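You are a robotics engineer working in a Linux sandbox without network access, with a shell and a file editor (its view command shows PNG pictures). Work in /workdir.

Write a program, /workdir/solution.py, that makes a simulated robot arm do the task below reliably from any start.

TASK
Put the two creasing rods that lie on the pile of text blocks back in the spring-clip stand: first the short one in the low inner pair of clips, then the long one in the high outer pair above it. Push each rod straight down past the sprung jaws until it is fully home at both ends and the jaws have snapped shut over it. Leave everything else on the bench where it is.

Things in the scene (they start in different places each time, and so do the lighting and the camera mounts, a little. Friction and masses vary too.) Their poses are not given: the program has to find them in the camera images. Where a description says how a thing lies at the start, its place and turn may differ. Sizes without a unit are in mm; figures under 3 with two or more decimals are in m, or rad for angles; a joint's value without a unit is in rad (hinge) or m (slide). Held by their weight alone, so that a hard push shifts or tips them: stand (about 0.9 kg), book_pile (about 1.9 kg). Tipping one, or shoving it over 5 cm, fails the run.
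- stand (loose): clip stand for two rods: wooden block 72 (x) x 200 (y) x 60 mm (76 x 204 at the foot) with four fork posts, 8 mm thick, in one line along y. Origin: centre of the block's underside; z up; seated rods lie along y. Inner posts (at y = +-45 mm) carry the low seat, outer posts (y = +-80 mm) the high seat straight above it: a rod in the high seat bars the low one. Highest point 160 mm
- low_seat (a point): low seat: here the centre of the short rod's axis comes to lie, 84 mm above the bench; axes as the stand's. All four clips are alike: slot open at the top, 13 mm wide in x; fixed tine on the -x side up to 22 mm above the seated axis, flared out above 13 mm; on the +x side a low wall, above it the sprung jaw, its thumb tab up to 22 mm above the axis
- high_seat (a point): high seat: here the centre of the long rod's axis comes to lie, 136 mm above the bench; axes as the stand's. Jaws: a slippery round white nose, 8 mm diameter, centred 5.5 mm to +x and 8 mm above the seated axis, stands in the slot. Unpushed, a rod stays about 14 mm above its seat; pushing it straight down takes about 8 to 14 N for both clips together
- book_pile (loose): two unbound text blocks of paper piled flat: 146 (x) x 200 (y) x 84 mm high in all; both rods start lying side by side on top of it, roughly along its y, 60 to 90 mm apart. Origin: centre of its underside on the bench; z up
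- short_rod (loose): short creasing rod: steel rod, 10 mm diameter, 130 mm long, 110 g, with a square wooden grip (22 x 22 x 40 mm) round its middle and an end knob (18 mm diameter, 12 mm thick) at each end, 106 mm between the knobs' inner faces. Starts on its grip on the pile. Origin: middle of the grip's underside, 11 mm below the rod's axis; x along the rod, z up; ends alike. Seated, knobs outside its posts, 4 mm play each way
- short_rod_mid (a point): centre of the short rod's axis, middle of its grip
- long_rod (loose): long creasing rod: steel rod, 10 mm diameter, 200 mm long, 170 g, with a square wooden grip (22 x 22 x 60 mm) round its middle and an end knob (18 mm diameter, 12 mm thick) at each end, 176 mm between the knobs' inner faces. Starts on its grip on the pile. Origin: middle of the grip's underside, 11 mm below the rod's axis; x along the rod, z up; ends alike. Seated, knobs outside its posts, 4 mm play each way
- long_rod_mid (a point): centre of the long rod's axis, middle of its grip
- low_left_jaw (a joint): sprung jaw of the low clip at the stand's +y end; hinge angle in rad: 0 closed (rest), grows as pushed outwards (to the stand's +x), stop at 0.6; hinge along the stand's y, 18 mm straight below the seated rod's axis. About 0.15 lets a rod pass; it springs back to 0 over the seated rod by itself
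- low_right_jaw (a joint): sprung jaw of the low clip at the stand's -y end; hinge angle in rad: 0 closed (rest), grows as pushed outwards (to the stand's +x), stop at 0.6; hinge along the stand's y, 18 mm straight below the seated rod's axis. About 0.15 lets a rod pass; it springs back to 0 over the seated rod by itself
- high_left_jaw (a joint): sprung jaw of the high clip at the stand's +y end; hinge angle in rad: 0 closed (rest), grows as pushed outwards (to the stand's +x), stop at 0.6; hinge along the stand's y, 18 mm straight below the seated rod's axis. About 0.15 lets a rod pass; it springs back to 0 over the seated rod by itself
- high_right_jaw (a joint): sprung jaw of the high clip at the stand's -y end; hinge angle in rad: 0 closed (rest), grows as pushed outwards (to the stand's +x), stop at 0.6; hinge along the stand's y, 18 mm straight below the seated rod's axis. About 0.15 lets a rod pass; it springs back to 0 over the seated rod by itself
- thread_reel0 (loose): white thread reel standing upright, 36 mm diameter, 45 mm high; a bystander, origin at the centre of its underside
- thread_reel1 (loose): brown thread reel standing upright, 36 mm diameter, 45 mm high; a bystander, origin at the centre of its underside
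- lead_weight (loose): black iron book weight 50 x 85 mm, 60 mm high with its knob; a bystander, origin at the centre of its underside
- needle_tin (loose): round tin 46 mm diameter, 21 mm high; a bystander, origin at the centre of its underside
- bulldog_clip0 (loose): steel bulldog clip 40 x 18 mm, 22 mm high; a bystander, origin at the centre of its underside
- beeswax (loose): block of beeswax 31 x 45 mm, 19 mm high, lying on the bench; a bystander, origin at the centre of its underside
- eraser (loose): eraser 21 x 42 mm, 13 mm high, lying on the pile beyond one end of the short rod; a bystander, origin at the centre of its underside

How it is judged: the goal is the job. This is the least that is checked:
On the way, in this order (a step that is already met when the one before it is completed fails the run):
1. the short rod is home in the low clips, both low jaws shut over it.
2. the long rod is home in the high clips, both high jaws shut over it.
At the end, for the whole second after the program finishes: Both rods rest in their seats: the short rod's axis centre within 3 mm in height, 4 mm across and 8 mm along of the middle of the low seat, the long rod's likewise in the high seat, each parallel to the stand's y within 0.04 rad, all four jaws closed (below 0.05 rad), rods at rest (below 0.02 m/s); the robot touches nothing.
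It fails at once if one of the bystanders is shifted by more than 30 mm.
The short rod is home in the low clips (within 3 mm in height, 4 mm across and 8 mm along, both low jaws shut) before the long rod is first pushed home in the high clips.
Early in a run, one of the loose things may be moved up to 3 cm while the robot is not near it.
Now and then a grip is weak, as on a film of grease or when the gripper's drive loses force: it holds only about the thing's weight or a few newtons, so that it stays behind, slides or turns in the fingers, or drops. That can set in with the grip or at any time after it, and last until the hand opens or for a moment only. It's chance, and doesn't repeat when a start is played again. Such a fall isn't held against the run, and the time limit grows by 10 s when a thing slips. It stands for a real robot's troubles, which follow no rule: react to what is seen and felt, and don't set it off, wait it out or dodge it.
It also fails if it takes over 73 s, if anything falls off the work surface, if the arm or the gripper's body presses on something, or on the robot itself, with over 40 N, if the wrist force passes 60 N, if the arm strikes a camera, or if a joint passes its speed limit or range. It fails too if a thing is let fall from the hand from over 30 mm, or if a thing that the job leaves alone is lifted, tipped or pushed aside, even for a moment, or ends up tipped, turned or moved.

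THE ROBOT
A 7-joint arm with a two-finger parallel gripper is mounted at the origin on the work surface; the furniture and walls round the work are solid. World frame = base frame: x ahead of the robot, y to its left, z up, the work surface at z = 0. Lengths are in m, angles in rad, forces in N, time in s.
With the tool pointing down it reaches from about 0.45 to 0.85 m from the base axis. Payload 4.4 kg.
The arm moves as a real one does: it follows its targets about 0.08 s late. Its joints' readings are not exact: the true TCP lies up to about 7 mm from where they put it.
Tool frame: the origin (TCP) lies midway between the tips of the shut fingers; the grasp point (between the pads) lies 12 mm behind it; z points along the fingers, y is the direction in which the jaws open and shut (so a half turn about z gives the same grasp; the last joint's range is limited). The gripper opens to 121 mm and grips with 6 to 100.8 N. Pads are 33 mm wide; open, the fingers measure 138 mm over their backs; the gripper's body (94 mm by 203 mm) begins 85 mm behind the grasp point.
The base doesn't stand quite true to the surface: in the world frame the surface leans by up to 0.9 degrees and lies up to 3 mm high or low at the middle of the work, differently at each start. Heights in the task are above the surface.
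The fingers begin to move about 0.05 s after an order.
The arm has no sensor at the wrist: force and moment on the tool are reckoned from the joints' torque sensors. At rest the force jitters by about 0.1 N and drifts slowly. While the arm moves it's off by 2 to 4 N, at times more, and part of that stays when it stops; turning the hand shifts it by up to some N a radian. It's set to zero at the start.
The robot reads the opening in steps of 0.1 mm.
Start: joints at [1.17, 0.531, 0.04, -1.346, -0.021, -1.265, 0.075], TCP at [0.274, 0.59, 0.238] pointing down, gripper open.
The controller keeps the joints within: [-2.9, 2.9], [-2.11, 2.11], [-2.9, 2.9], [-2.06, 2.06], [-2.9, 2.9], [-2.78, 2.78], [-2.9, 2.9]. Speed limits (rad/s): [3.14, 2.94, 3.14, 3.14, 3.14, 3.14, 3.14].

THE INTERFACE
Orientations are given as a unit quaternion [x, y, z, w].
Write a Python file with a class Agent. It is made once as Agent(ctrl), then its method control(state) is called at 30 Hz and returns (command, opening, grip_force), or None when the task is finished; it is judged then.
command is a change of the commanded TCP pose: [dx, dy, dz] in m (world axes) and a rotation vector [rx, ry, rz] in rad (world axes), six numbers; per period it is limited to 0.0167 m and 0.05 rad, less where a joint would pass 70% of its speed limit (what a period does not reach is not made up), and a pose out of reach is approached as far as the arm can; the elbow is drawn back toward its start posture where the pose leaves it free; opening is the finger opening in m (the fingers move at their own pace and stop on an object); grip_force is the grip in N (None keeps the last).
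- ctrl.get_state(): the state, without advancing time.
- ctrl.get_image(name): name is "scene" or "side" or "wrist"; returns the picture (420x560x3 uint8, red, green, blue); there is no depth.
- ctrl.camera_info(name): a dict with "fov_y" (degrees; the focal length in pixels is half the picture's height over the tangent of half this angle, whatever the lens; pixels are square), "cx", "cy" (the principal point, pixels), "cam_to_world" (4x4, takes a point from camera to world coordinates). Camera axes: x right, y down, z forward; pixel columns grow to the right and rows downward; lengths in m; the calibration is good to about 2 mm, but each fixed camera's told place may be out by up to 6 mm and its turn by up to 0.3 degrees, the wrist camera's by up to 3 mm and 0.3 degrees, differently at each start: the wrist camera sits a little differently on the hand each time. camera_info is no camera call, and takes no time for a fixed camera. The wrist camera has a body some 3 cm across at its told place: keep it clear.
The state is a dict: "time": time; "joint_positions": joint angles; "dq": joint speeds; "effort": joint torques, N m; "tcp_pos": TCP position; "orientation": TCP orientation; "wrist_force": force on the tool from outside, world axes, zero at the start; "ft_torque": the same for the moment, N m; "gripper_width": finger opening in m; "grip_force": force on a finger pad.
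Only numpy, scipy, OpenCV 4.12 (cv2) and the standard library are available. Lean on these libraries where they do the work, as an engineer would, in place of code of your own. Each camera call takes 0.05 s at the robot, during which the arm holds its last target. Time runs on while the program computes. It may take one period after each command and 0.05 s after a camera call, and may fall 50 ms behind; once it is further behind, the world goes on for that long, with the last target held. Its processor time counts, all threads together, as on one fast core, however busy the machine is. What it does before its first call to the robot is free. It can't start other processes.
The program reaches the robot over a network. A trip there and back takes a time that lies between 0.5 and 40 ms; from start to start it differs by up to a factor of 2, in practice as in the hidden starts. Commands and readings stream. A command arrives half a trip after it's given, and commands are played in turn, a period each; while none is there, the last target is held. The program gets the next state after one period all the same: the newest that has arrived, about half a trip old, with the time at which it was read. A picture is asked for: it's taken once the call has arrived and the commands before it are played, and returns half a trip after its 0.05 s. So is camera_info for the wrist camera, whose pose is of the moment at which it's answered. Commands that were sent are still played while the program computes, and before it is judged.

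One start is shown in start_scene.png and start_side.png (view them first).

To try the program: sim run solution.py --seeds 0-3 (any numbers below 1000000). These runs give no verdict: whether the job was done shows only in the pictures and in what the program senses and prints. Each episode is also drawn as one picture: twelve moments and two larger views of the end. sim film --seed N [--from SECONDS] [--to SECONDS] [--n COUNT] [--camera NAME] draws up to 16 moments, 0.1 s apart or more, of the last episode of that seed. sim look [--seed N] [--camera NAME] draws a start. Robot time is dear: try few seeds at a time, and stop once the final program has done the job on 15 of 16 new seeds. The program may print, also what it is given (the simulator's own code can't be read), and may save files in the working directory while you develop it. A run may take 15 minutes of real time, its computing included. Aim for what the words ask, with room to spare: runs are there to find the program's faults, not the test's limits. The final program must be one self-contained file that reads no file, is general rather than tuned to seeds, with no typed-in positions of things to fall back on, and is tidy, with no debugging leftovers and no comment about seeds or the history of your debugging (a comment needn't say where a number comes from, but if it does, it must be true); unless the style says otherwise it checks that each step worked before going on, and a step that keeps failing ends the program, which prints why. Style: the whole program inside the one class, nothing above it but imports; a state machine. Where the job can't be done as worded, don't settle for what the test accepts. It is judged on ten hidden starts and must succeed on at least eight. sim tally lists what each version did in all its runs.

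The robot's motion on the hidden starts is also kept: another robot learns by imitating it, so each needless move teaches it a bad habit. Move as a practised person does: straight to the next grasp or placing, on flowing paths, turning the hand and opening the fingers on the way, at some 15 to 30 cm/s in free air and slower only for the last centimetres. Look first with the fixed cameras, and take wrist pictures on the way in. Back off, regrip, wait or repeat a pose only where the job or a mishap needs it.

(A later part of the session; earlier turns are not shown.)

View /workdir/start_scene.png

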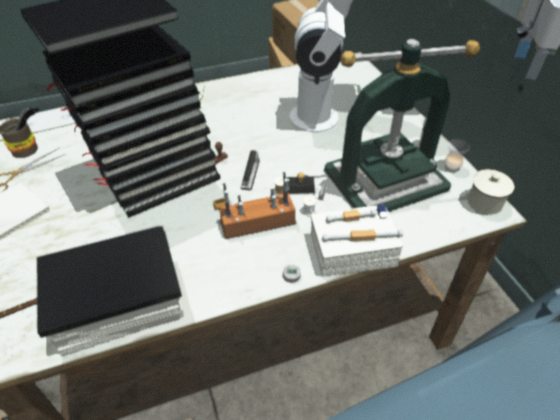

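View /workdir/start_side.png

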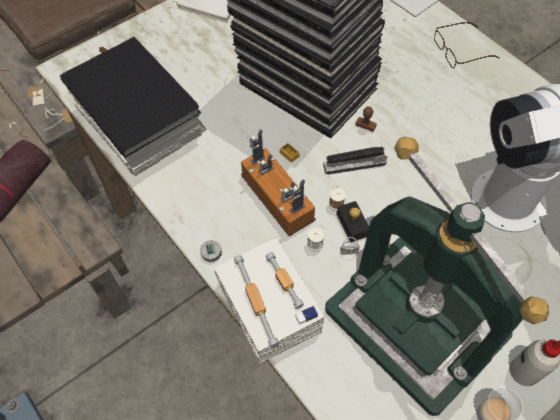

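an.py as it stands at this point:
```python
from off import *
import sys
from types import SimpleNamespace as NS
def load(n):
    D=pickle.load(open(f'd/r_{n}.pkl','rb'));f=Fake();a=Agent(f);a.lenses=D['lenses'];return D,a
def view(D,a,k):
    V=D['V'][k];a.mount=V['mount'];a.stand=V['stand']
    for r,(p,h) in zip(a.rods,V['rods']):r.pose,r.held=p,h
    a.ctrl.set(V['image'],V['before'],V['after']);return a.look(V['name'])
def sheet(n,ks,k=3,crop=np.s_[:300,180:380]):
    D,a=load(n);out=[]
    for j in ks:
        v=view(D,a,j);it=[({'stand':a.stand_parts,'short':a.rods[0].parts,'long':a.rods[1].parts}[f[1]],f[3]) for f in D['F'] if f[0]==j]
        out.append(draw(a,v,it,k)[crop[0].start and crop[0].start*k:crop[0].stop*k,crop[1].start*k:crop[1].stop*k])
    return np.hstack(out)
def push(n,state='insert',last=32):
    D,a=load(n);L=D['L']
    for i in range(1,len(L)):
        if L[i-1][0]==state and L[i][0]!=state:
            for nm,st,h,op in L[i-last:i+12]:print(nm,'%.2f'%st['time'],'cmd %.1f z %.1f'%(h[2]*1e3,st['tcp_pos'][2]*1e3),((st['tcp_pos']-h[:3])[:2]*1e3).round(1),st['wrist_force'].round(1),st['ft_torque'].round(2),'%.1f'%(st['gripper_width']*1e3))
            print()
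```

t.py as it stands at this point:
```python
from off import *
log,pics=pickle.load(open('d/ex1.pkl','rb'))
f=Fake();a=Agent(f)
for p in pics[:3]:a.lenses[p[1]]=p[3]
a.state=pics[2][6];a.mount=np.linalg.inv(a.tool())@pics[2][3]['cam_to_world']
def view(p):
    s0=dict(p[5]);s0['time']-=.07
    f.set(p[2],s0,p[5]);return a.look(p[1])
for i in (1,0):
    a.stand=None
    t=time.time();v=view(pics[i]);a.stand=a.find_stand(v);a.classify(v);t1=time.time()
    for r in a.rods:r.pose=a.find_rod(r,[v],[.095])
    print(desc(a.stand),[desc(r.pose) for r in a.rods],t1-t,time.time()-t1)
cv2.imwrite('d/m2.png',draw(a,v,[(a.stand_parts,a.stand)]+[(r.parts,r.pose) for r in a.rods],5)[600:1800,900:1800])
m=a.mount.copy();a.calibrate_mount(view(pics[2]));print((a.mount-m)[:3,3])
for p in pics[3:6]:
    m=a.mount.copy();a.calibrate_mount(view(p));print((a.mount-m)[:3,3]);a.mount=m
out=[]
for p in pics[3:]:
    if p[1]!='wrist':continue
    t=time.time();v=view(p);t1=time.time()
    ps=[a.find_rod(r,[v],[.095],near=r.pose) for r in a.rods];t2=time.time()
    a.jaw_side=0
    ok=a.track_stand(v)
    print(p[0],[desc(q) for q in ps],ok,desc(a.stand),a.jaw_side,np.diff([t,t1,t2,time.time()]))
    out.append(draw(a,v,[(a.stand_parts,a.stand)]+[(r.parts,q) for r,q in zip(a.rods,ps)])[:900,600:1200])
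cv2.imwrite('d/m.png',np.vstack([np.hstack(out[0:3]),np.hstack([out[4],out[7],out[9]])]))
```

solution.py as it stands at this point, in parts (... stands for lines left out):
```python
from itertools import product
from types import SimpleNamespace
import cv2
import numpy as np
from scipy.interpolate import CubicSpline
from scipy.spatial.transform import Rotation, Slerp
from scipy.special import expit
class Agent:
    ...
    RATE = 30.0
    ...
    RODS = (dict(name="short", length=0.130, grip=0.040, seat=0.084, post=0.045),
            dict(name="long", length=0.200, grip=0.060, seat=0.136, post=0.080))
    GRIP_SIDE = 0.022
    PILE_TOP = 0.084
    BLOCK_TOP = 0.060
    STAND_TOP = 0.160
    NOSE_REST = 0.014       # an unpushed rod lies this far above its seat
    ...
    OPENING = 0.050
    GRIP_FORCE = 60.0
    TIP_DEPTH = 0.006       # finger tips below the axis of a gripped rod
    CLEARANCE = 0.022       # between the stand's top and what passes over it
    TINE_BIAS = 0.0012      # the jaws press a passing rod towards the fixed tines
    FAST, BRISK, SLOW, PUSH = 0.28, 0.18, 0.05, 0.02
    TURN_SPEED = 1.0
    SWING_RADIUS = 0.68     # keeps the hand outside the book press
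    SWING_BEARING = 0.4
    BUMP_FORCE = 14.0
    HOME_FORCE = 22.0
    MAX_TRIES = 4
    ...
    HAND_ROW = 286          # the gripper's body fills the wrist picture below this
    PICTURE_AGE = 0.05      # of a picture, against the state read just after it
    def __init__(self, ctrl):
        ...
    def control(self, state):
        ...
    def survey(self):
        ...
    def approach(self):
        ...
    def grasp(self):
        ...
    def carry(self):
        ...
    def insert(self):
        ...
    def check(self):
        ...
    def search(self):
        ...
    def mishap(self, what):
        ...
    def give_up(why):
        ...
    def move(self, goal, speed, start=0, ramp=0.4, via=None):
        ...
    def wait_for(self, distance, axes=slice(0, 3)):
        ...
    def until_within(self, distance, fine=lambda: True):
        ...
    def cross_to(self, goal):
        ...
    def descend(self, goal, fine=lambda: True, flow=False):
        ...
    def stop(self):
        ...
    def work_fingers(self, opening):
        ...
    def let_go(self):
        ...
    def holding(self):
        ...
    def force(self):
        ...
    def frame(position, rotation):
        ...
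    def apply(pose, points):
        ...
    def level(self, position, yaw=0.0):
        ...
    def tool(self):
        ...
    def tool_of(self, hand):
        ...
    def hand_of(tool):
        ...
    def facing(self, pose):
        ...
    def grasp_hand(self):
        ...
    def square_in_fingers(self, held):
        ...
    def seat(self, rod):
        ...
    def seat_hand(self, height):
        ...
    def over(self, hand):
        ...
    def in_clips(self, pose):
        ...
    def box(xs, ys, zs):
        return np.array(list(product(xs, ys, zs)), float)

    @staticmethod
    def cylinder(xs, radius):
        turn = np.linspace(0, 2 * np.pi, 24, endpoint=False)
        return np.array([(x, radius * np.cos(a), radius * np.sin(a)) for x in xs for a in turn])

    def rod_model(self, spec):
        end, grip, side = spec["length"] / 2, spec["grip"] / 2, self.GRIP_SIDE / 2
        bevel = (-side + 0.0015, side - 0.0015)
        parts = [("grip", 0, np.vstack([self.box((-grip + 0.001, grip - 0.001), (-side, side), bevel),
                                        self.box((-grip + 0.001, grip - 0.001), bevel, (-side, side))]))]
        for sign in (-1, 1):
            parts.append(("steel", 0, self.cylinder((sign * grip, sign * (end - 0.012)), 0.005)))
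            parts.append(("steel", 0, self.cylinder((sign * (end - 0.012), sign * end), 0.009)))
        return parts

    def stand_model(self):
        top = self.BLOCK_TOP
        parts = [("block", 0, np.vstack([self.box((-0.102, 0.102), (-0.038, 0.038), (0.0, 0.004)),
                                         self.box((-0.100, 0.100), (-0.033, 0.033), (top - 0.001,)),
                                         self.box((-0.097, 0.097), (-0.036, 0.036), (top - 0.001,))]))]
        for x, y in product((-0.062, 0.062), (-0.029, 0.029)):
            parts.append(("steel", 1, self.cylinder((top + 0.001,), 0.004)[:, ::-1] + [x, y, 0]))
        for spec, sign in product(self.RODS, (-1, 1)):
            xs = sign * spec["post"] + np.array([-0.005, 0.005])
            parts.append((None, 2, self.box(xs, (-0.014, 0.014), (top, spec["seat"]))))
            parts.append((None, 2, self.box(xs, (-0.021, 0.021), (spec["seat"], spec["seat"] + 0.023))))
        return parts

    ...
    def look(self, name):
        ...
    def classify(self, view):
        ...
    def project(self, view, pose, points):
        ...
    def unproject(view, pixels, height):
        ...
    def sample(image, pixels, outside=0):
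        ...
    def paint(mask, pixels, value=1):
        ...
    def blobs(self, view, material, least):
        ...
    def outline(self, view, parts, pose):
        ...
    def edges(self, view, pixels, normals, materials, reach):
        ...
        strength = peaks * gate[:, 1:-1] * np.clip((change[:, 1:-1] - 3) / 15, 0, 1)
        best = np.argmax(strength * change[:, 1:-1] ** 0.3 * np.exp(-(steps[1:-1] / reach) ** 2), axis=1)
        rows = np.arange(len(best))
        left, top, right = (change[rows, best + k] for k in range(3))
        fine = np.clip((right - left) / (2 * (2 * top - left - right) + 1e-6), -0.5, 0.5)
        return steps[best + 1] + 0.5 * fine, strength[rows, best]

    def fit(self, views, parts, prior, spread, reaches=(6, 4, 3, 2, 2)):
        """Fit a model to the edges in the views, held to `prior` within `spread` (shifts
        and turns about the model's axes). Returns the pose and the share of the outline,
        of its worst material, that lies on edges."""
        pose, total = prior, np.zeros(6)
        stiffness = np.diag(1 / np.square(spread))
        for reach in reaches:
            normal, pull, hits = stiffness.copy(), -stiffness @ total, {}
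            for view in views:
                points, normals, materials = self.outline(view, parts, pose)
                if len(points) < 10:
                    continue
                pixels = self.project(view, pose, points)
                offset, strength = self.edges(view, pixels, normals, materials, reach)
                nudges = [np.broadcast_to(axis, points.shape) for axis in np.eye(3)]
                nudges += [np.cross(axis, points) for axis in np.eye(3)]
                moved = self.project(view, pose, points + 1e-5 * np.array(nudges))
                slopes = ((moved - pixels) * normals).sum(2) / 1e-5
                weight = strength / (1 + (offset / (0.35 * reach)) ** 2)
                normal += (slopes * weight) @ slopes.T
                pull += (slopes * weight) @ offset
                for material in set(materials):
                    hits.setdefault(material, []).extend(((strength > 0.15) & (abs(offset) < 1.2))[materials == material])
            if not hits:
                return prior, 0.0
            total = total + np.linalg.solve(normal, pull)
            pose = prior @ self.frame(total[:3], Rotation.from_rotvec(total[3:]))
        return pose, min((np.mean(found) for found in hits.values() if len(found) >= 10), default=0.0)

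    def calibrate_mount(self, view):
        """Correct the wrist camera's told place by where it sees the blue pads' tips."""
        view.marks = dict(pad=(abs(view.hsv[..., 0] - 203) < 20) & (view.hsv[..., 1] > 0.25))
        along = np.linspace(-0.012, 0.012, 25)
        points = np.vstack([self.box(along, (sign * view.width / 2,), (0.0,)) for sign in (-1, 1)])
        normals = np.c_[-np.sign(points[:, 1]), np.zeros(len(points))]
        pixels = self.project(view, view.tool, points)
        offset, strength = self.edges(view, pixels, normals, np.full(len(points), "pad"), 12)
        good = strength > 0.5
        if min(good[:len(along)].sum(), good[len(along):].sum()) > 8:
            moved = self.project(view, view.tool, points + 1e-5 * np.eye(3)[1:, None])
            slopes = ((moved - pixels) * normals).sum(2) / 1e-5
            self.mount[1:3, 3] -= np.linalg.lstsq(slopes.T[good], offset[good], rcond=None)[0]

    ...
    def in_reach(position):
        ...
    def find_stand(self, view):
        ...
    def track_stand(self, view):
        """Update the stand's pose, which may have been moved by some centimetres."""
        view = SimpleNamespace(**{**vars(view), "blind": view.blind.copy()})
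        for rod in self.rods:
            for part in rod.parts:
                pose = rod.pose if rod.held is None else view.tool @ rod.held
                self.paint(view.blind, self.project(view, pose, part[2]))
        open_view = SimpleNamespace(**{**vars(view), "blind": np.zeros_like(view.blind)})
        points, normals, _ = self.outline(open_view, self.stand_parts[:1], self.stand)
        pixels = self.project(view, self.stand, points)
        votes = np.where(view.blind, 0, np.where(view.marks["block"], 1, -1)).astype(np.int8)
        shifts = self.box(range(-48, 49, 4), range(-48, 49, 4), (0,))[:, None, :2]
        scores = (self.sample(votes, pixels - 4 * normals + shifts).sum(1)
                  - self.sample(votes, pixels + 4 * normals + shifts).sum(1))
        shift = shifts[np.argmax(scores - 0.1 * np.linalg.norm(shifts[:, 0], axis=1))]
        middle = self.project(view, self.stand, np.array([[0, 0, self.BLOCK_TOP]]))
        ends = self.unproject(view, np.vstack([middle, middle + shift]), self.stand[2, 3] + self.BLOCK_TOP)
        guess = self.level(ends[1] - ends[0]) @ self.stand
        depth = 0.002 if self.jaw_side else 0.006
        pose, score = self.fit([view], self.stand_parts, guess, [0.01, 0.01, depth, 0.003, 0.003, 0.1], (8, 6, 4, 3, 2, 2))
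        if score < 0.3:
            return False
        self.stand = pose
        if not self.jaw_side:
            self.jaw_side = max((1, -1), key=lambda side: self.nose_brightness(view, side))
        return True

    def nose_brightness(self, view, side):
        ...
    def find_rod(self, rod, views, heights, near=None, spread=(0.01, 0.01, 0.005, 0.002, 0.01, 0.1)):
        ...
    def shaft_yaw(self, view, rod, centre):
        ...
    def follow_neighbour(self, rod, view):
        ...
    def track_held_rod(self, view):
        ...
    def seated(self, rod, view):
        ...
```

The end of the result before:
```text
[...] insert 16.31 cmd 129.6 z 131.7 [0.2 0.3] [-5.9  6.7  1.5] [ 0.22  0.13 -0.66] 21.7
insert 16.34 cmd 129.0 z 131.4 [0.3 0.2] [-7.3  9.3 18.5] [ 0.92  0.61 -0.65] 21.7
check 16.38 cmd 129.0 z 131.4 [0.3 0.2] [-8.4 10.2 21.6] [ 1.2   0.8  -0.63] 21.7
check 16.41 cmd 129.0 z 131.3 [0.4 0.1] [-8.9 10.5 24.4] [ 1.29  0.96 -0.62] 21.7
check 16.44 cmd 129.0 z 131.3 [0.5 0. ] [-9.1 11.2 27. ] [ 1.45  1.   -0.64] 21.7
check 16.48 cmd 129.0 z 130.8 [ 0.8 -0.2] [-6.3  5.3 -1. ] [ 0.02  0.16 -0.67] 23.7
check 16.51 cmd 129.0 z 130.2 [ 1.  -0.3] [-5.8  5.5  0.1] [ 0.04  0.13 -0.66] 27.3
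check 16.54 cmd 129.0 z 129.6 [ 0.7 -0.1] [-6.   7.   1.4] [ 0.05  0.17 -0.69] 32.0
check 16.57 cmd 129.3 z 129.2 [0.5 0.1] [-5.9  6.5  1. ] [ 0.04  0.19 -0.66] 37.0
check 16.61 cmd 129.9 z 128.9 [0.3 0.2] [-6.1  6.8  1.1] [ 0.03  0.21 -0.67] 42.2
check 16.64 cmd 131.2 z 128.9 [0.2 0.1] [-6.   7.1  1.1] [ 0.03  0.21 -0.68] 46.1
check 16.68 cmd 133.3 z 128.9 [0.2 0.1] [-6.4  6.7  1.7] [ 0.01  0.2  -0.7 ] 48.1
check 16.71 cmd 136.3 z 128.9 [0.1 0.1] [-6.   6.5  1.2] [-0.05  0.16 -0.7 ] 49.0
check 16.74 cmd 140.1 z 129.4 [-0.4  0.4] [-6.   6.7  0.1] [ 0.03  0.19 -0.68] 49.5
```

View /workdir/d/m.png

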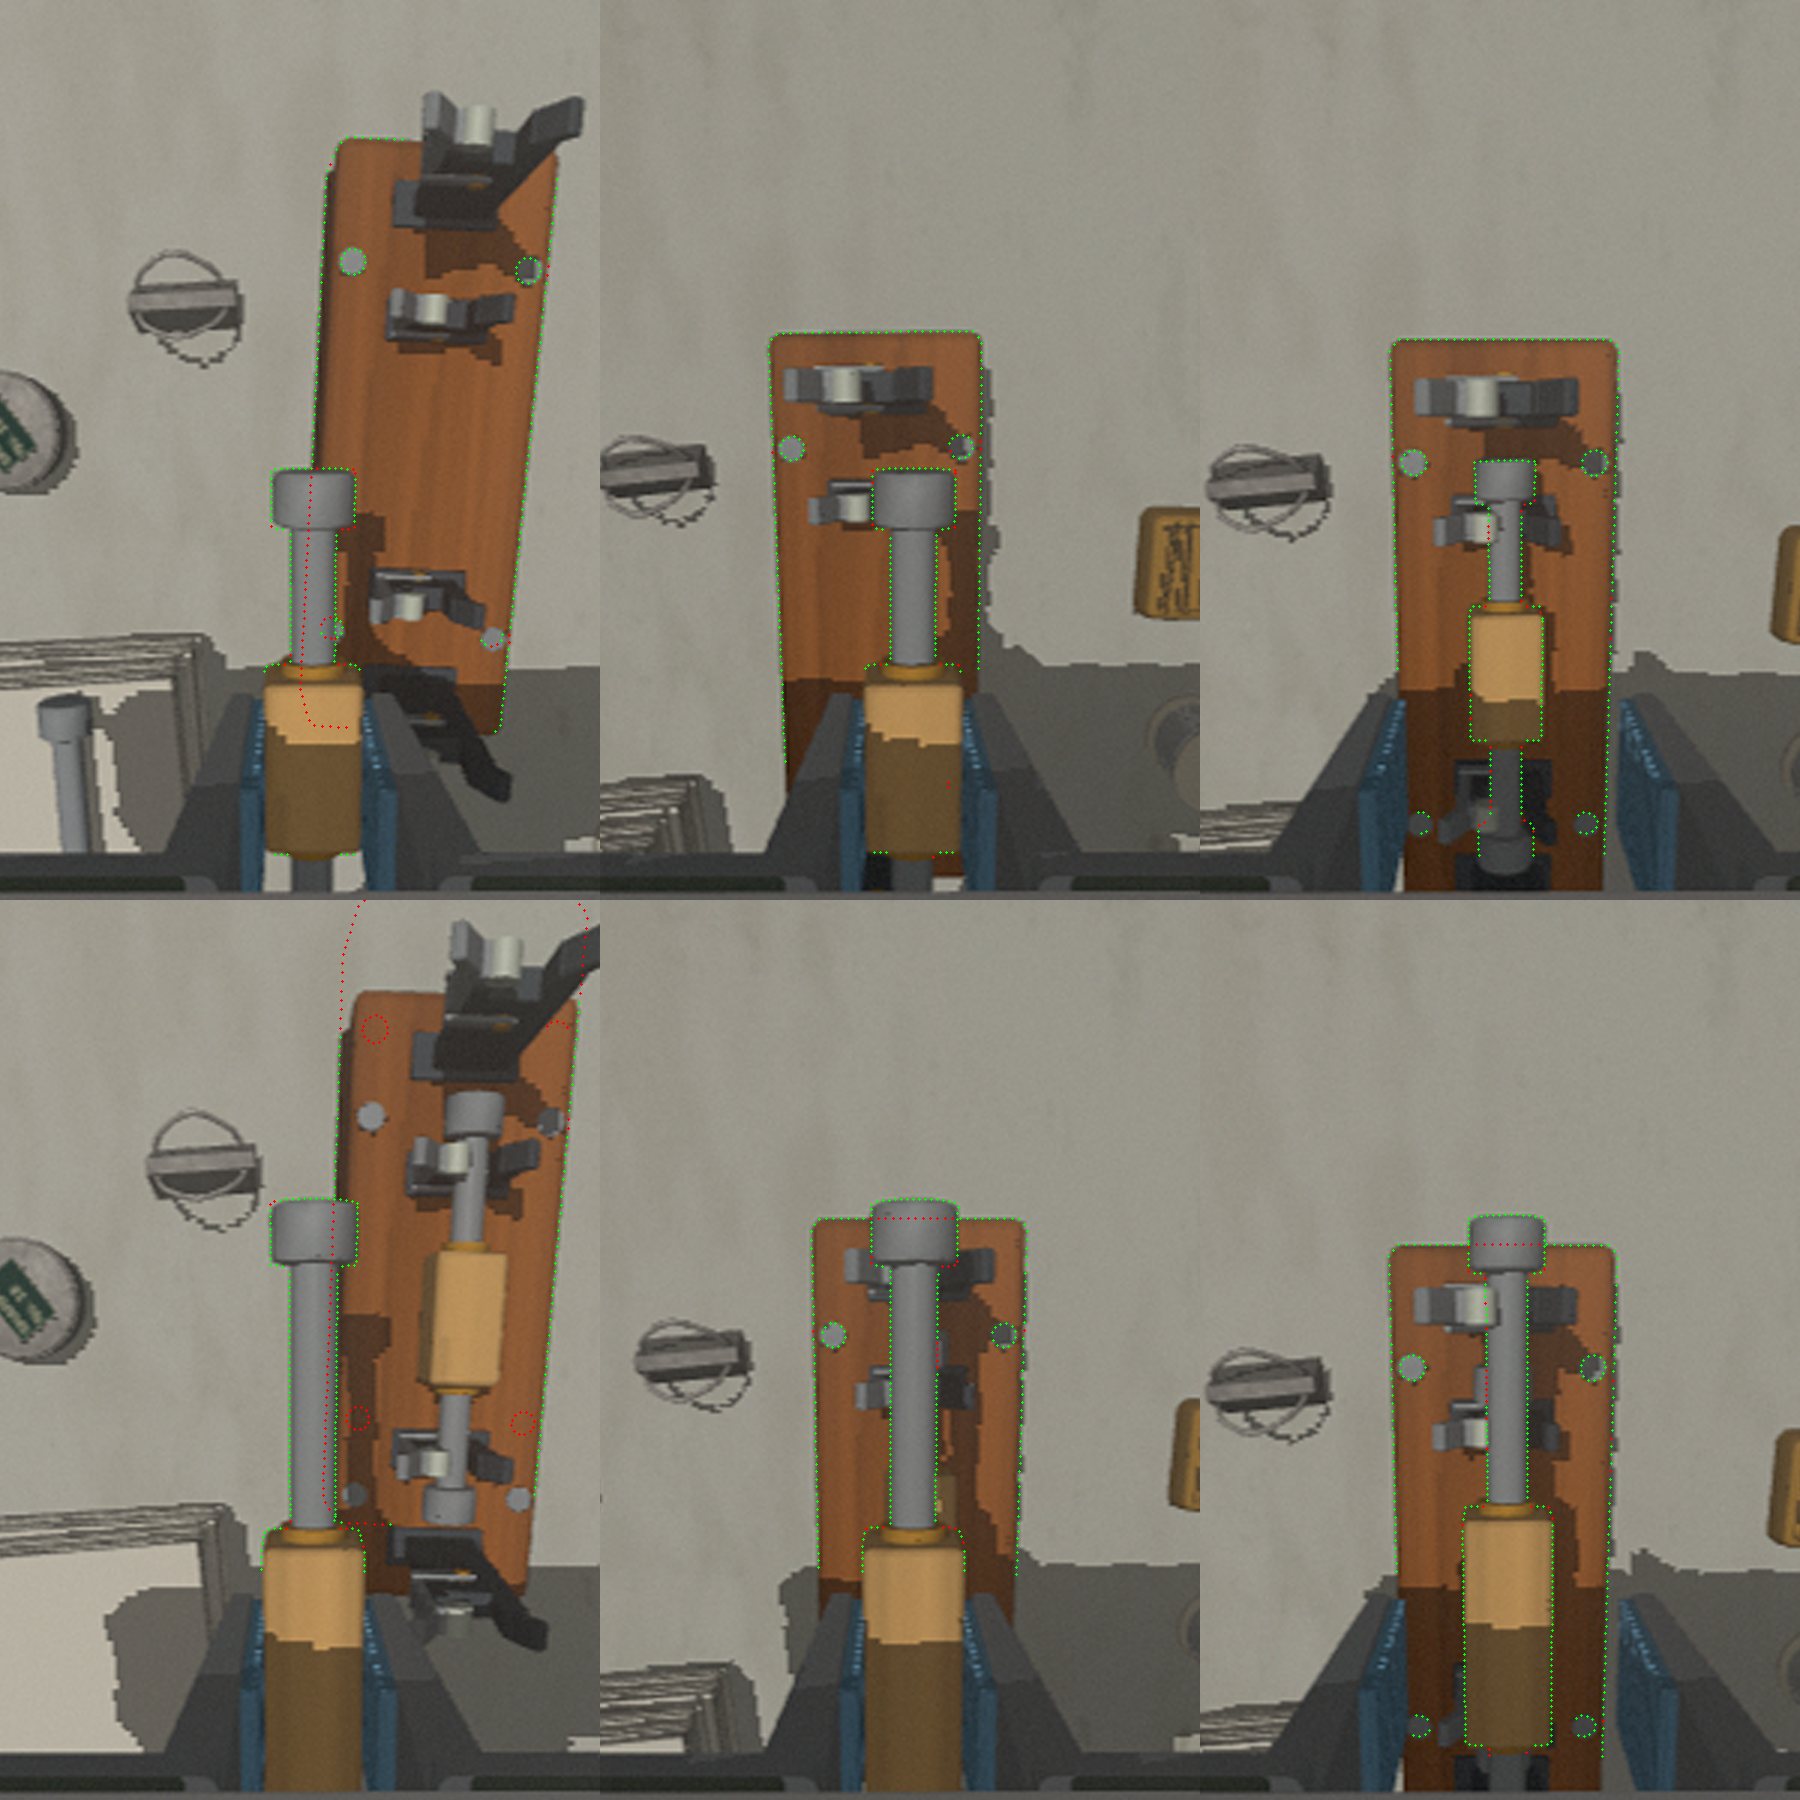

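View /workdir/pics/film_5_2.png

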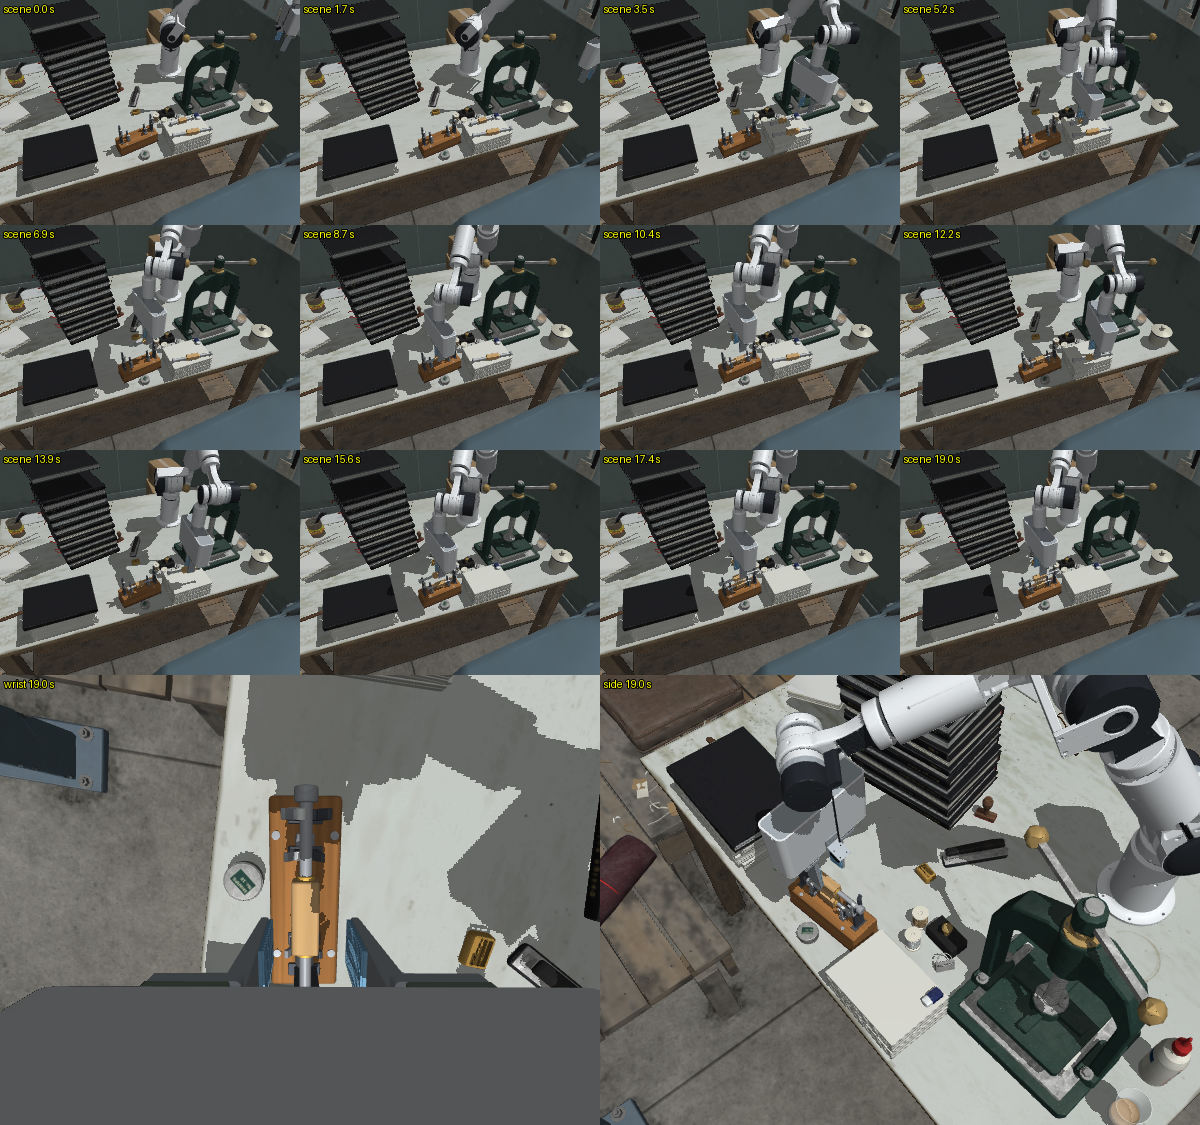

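```bash
cd /workdir; cat > t.py <<'E'
from an import *
D,a=load(215035137)
z=lambda im,k:cv2.resize(im[...,::-1],None,fx=k,fy=k,interpolation=cv2.INTER_CUBIC)
cv2.imwrite('d/m.png',np.hstack([z(D['V'][3]['image'][145:295,260:310],7),z(D['V'][7]['image'][145:295,260:310],7),z(D['V'][7]['image'][55:205,305:365],7),sheet(215035137,[2],7,np.s_[110:260,220:340])]))
E
python3 t.py
```

View /workdir/d/m.png

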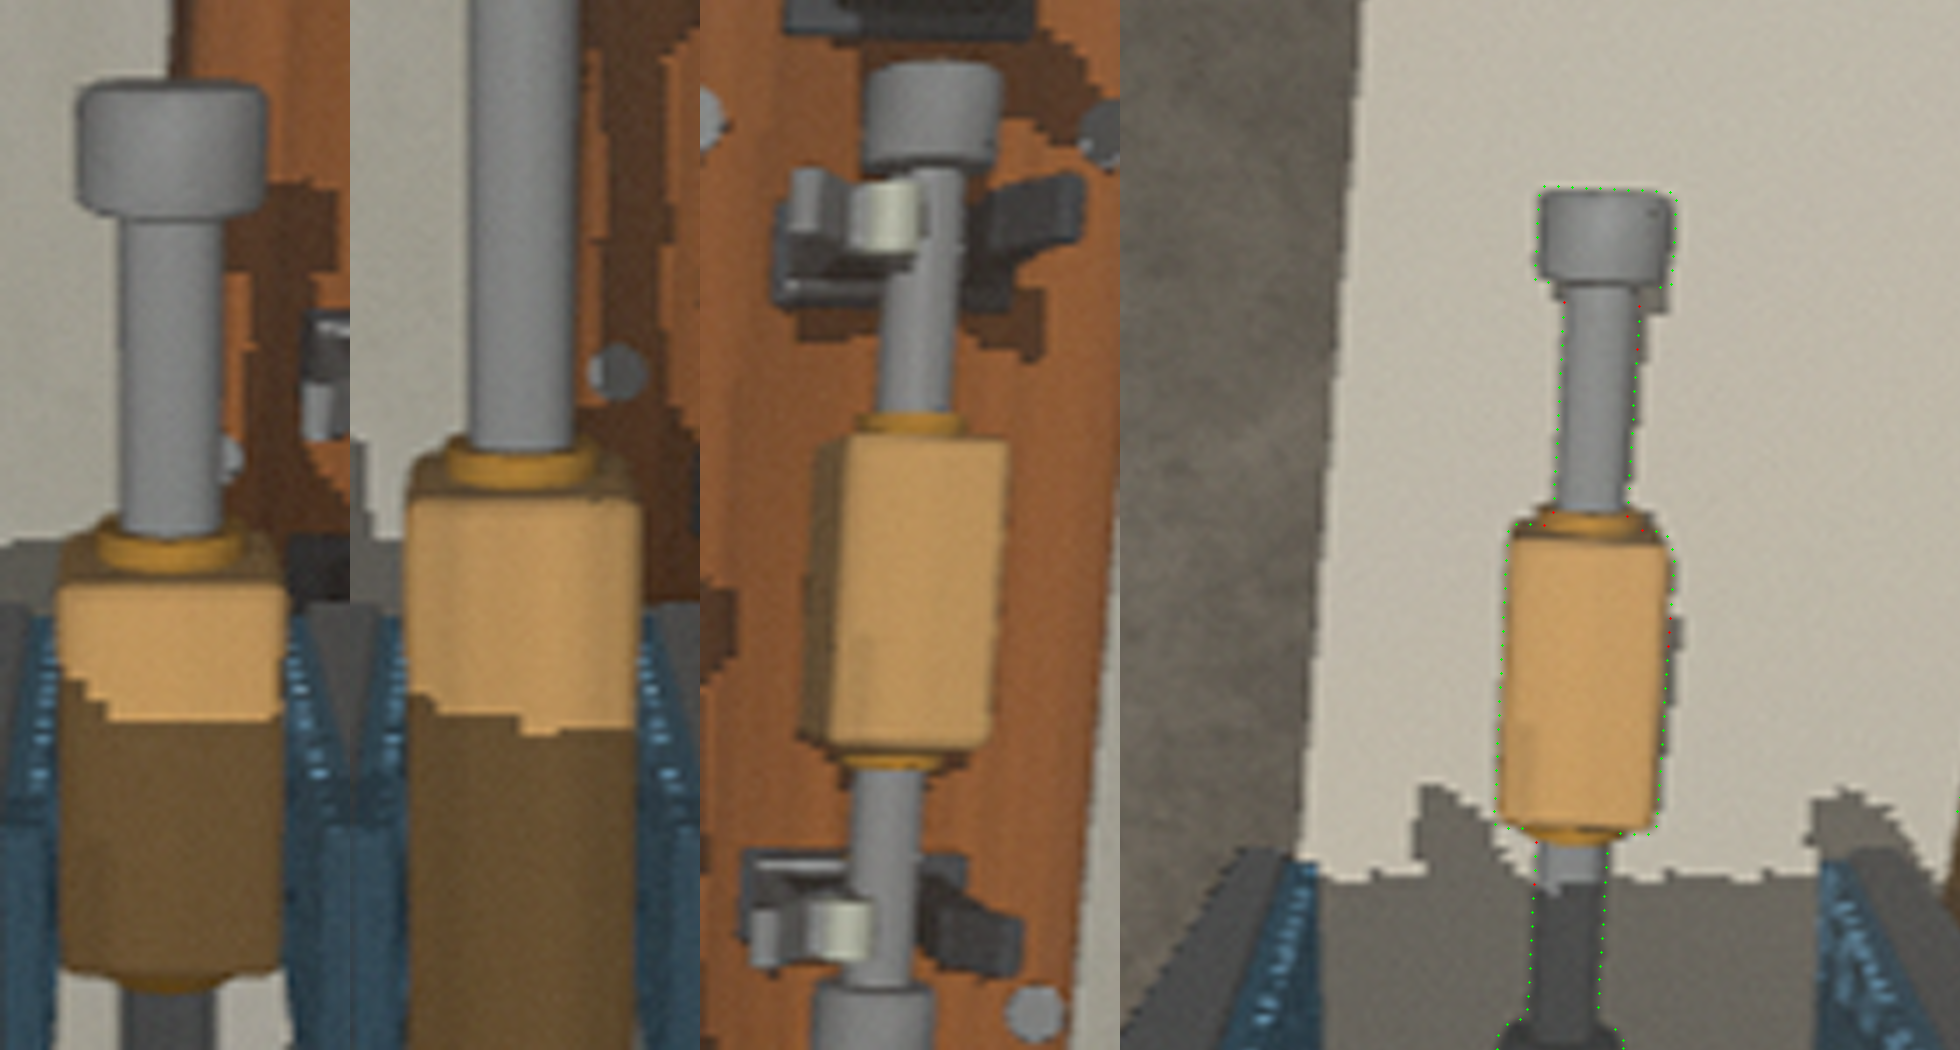

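```bash
cd /workdir; python3 - <<'E'
import re
s=open('solution.py').read()
def rep(a,b,new):
    global s
    i=s.index(a);j=s.index(b,i);s=s[:i]+new+s[j:]
rep('    def rod_model','    def stand_model','''    def rod_model(self, spec):
        end, grip, side = spec["length"] / 2, spec["grip"] / 2, self.GRIP_SIDE / 2
        round_off = 0.001
        sizes = np.array([grip, side, side]) - round_off * (1 - np.eye(3))
        parts = [("grip", 0, np.vstack([self.box(*np.outer(size, (-1, 1))) for size in sizes]))]
        for sign in (-1, 1):
            knob = np.array([end - 0.012, end])
            parts += [("grip", 0, self.cylinder(sign * np.array([grip, grip + 0.003]), 0.007)),
                      ("steel", 0, self.cylinder(sign * np.array([grip + 0.003, knob[0]]), 0.005)),
                      ("steel", 0, np.vstack([self.cylinder(sign * knob, 0.009 - round_off),
                                              self.cylinder(sign * (knob + [round_off, -round_off]), 0.009)]))]
        return parts

''')
rep('    def fit(','    def calibrate_mount','''    def fit(self, views, parts, prior, spread, reaches=(6, 4, 3, 2, 2)):
        """Fit a model to the edges in the views, held to `prior` within `spread` (shifts
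        and turns about the model's axes). Returns the pose and the share of the outline,
        of its worst material, that lies on edges.

        Blur and shadows swell or shrink an outline, which would pass for a change of
        distance, so a swelling each for wood and steel is fitted along with the pose."""
        pose, total = prior, np.zeros(8)
        stiffness = np.diag(1 / np.square([*spread, 0.4, 0.4]))
        for reach in reaches:
            normal, pull, hits = stiffness.copy(), -stiffness @ total, {}
            for view in views:
                points, normals, materials = self.outline(view, parts, pose)
                if len(points) < 10:
                    continue
                pixels = self.project(view, pose, points)
                offset, strength = self.edges(view, pixels, normals, materials, reach)
                nudges = [np.broadcast_to(axis, points.shape) for axis in np.eye(3)]
                nudges += [np.cross(axis, points) for axis in np.eye(3)]
                moved = self.project(view, pose, points + 1e-5 * np.array(nudges))
                slopes = np.vstack([((moved - pixels) * normals).sum(2) / 1e-5,
                                    materials == "steel", materials != "steel"])
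                offset = offset - total[6:] @ slopes[6:]
                weight = 2 * strength / (1 + (offset / (0.35 * reach)) ** 2)
                normal += (slopes * weight) @ slopes.T
                pull += (slopes * weight) @ offset
                found = (strength > 0.15) & (abs(offset) < 1.2)
                for material in set(materials):
                    hits.setdefault(material, []).extend(found[materials == material])
            if not hits:
                return prior, 0.0
            total = total + np.linalg.solve(normal, pull)
            total[6:] = np.clip(total[6:], -0.7, 0.7)
            pose = prior @ self.frame(total[:3], Rotation.from_rotvec(total[3:6]))
        return pose, min((np.mean(found) for found in hits.values() if len(found) >= 10), default=0.0)

''')
rep('        open_view = ','        middle = self.project','''        reach = 56
        votes = np.where(view.blind, 0, np.where(view.marks["block"], 1, -0.3)).astype(np.float32)
        shape = np.zeros_like(votes)
        self.paint(shape, self.project(view, self.stand, self.stand_parts[0][2]))
        scores = cv2.matchTemplate(np.pad(votes, reach)[::2, ::2], shape[::2, ::2], cv2.TM_CCORR)
        shifts = 2 * np.argwhere(scores >= scores.max() - 0.01 * abs(scores.max()))[:, ::-1] - reach
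        shift = shifts[np.argmin(np.linalg.norm(shifts, axis=1))]
''')
open('solution.py','w').write(s)
E
cat > re_fit.py <<'E'
from an import *
for n in sys.argv[1:]:
    D,a=load(n);print(n)
    for k,V in enumerate(D['V']):
        if k<2:continue
        v=view(D,a,k);st=V['st'];t=time.time()
        a.rod=a.rods[0] if sum(W['st']=='check' for W in D['V'][:k])==0 else a.rods[1]
        if st=='approach':
            print(k,st,[desc(a.find_rod(r,[v],[.095],near=r.pose)) for r in a.rods[a.rods.index(a.rod):]],end='')
        elif st in('carry','check'):
            a.jaw_side=0 if k==3 else 1
            print(k,st,a.track_stand(v),desc(a.stand),end=' ')
            if st=='carry':a.track_held_rod(v);print(desc(a.rod.held),end='')
            else:print(a.seated(a.rod,v),desc(np.linalg.inv(a.seat(a.rod))@a.rod.pose),end='')
        print(' %.0fms'%((time.time()-t)*1e3))
E
OMP_NUM_THREADS=1 python3 re_fit.py 215035137 215035285; python3 -c "
from an import *
for n in (215035137,215035285):
  L=load(n)[0]['L'];print([L[i+2][1]['tcp_pos'][2] for i in range(1,len(L)) if L[i-1][0]!=L[i][0] and L[i][0] in('check','carry')])"
```

```text
215035137
2 approach [array([ 649.01, -155.03,   94.09,  -84.28,    0.18,    0.  ]), array([ 580.37, -155.47,   93.91,  -89.21,   -0.02,   -0.01])] 30ms
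3 carry True [ 459.05 -329.73   -0.18  -93.79    0.06   -0.01] [  0.96  -0.11  -3.66  -0.02  -0.24 180.  ] 47ms
4 carry True [ 458.86 -329.45   -1.72  -93.6     0.02   -0.1 ] [  0.94   0.02  -2.85  -0.02  -0.3  180.  ] 44ms
5 check True [ 459.39 -330.25    0.8   -93.59    0.04   -0.09] True [-1.45 -0.6  -2.83  0.48  0.14  0.05] 28ms
6 approach [array([ 580.23, -156.82,   94.85,  -89.76,    0.05,   -0.  ])] 13ms
7 carry True [ 460.07 -329.65    0.26  -93.53    0.07   -0.01] [  -0.44   -0.23   -5.99    0.     -0.05 -179.99] 36ms
8 carry True [ 458.99 -330.35    0.24  -93.49    0.05   -0.1 ] [  -0.28   -0.09   -5.63    0.     -0.18 -179.99] 33ms
9 check True [ 459.39 -330.22    1.26  -93.49    0.02   -0.09] True [ 0.13 -0.92 -0.14  0.29  0.07  0.03] 30ms
215035285
2 approach [array([ 550.37, -150.96,   95.93,  -86.23,    0.07,    0.  ]), array([ 634.38, -135.15,   95.35,  -94.84,    0.17,    0.01])] 25ms
3 carry True [ 560.3  -376.57   -0.73  -80.24    0.08   -0.02] [ -1.18  -0.08  -5.74  -0.06   0.07 180.  ] 37ms
4 carry True [ 559.92 -374.09   -3.4   -80.26    0.04   -0.02] [  -0.49   -0.01   -5.8     0.01    0.14 -180.  ] 31ms
5 check True [ 561.01 -374.07    0.2   -80.5     0.1    -0.02] True [-0.83  0.03 -3.17  0.21  0.01  0.02] 33ms
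6 approach [array([ 635.81, -132.24,   96.64,  -94.54,   -0.01,    0.01])] 14ms
7 carry True [ 560.73 -375.79   -1.73  -80.42    0.17    0.14] [  1.55  -0.03  -4.94   0.05  -0.2  180.  ] 34ms
8 carry True [ 560.62 -374.53   -2.57  -80.52    0.14   -0.03] [  1.69  -0.06  -4.72   0.06  -0.26 180.  ] 31ms
9 check True [ 561.75 -373.75    1.23  -80.8     0.2    -0.02] True [0.96 0.35 0.26 0.04 0.1  0.01] 34ms
[np.float64(0.09082407463893204), np.float64(0.08128131068566138), np.float64(0.08910945376413588), np.float64(0.13129859538145988)]
[np.float64(0.09036759051849694), np.float64(0.07688839473735984), np.float64(0.09235274564910932), np.float64(0.13040443226303433)]
```

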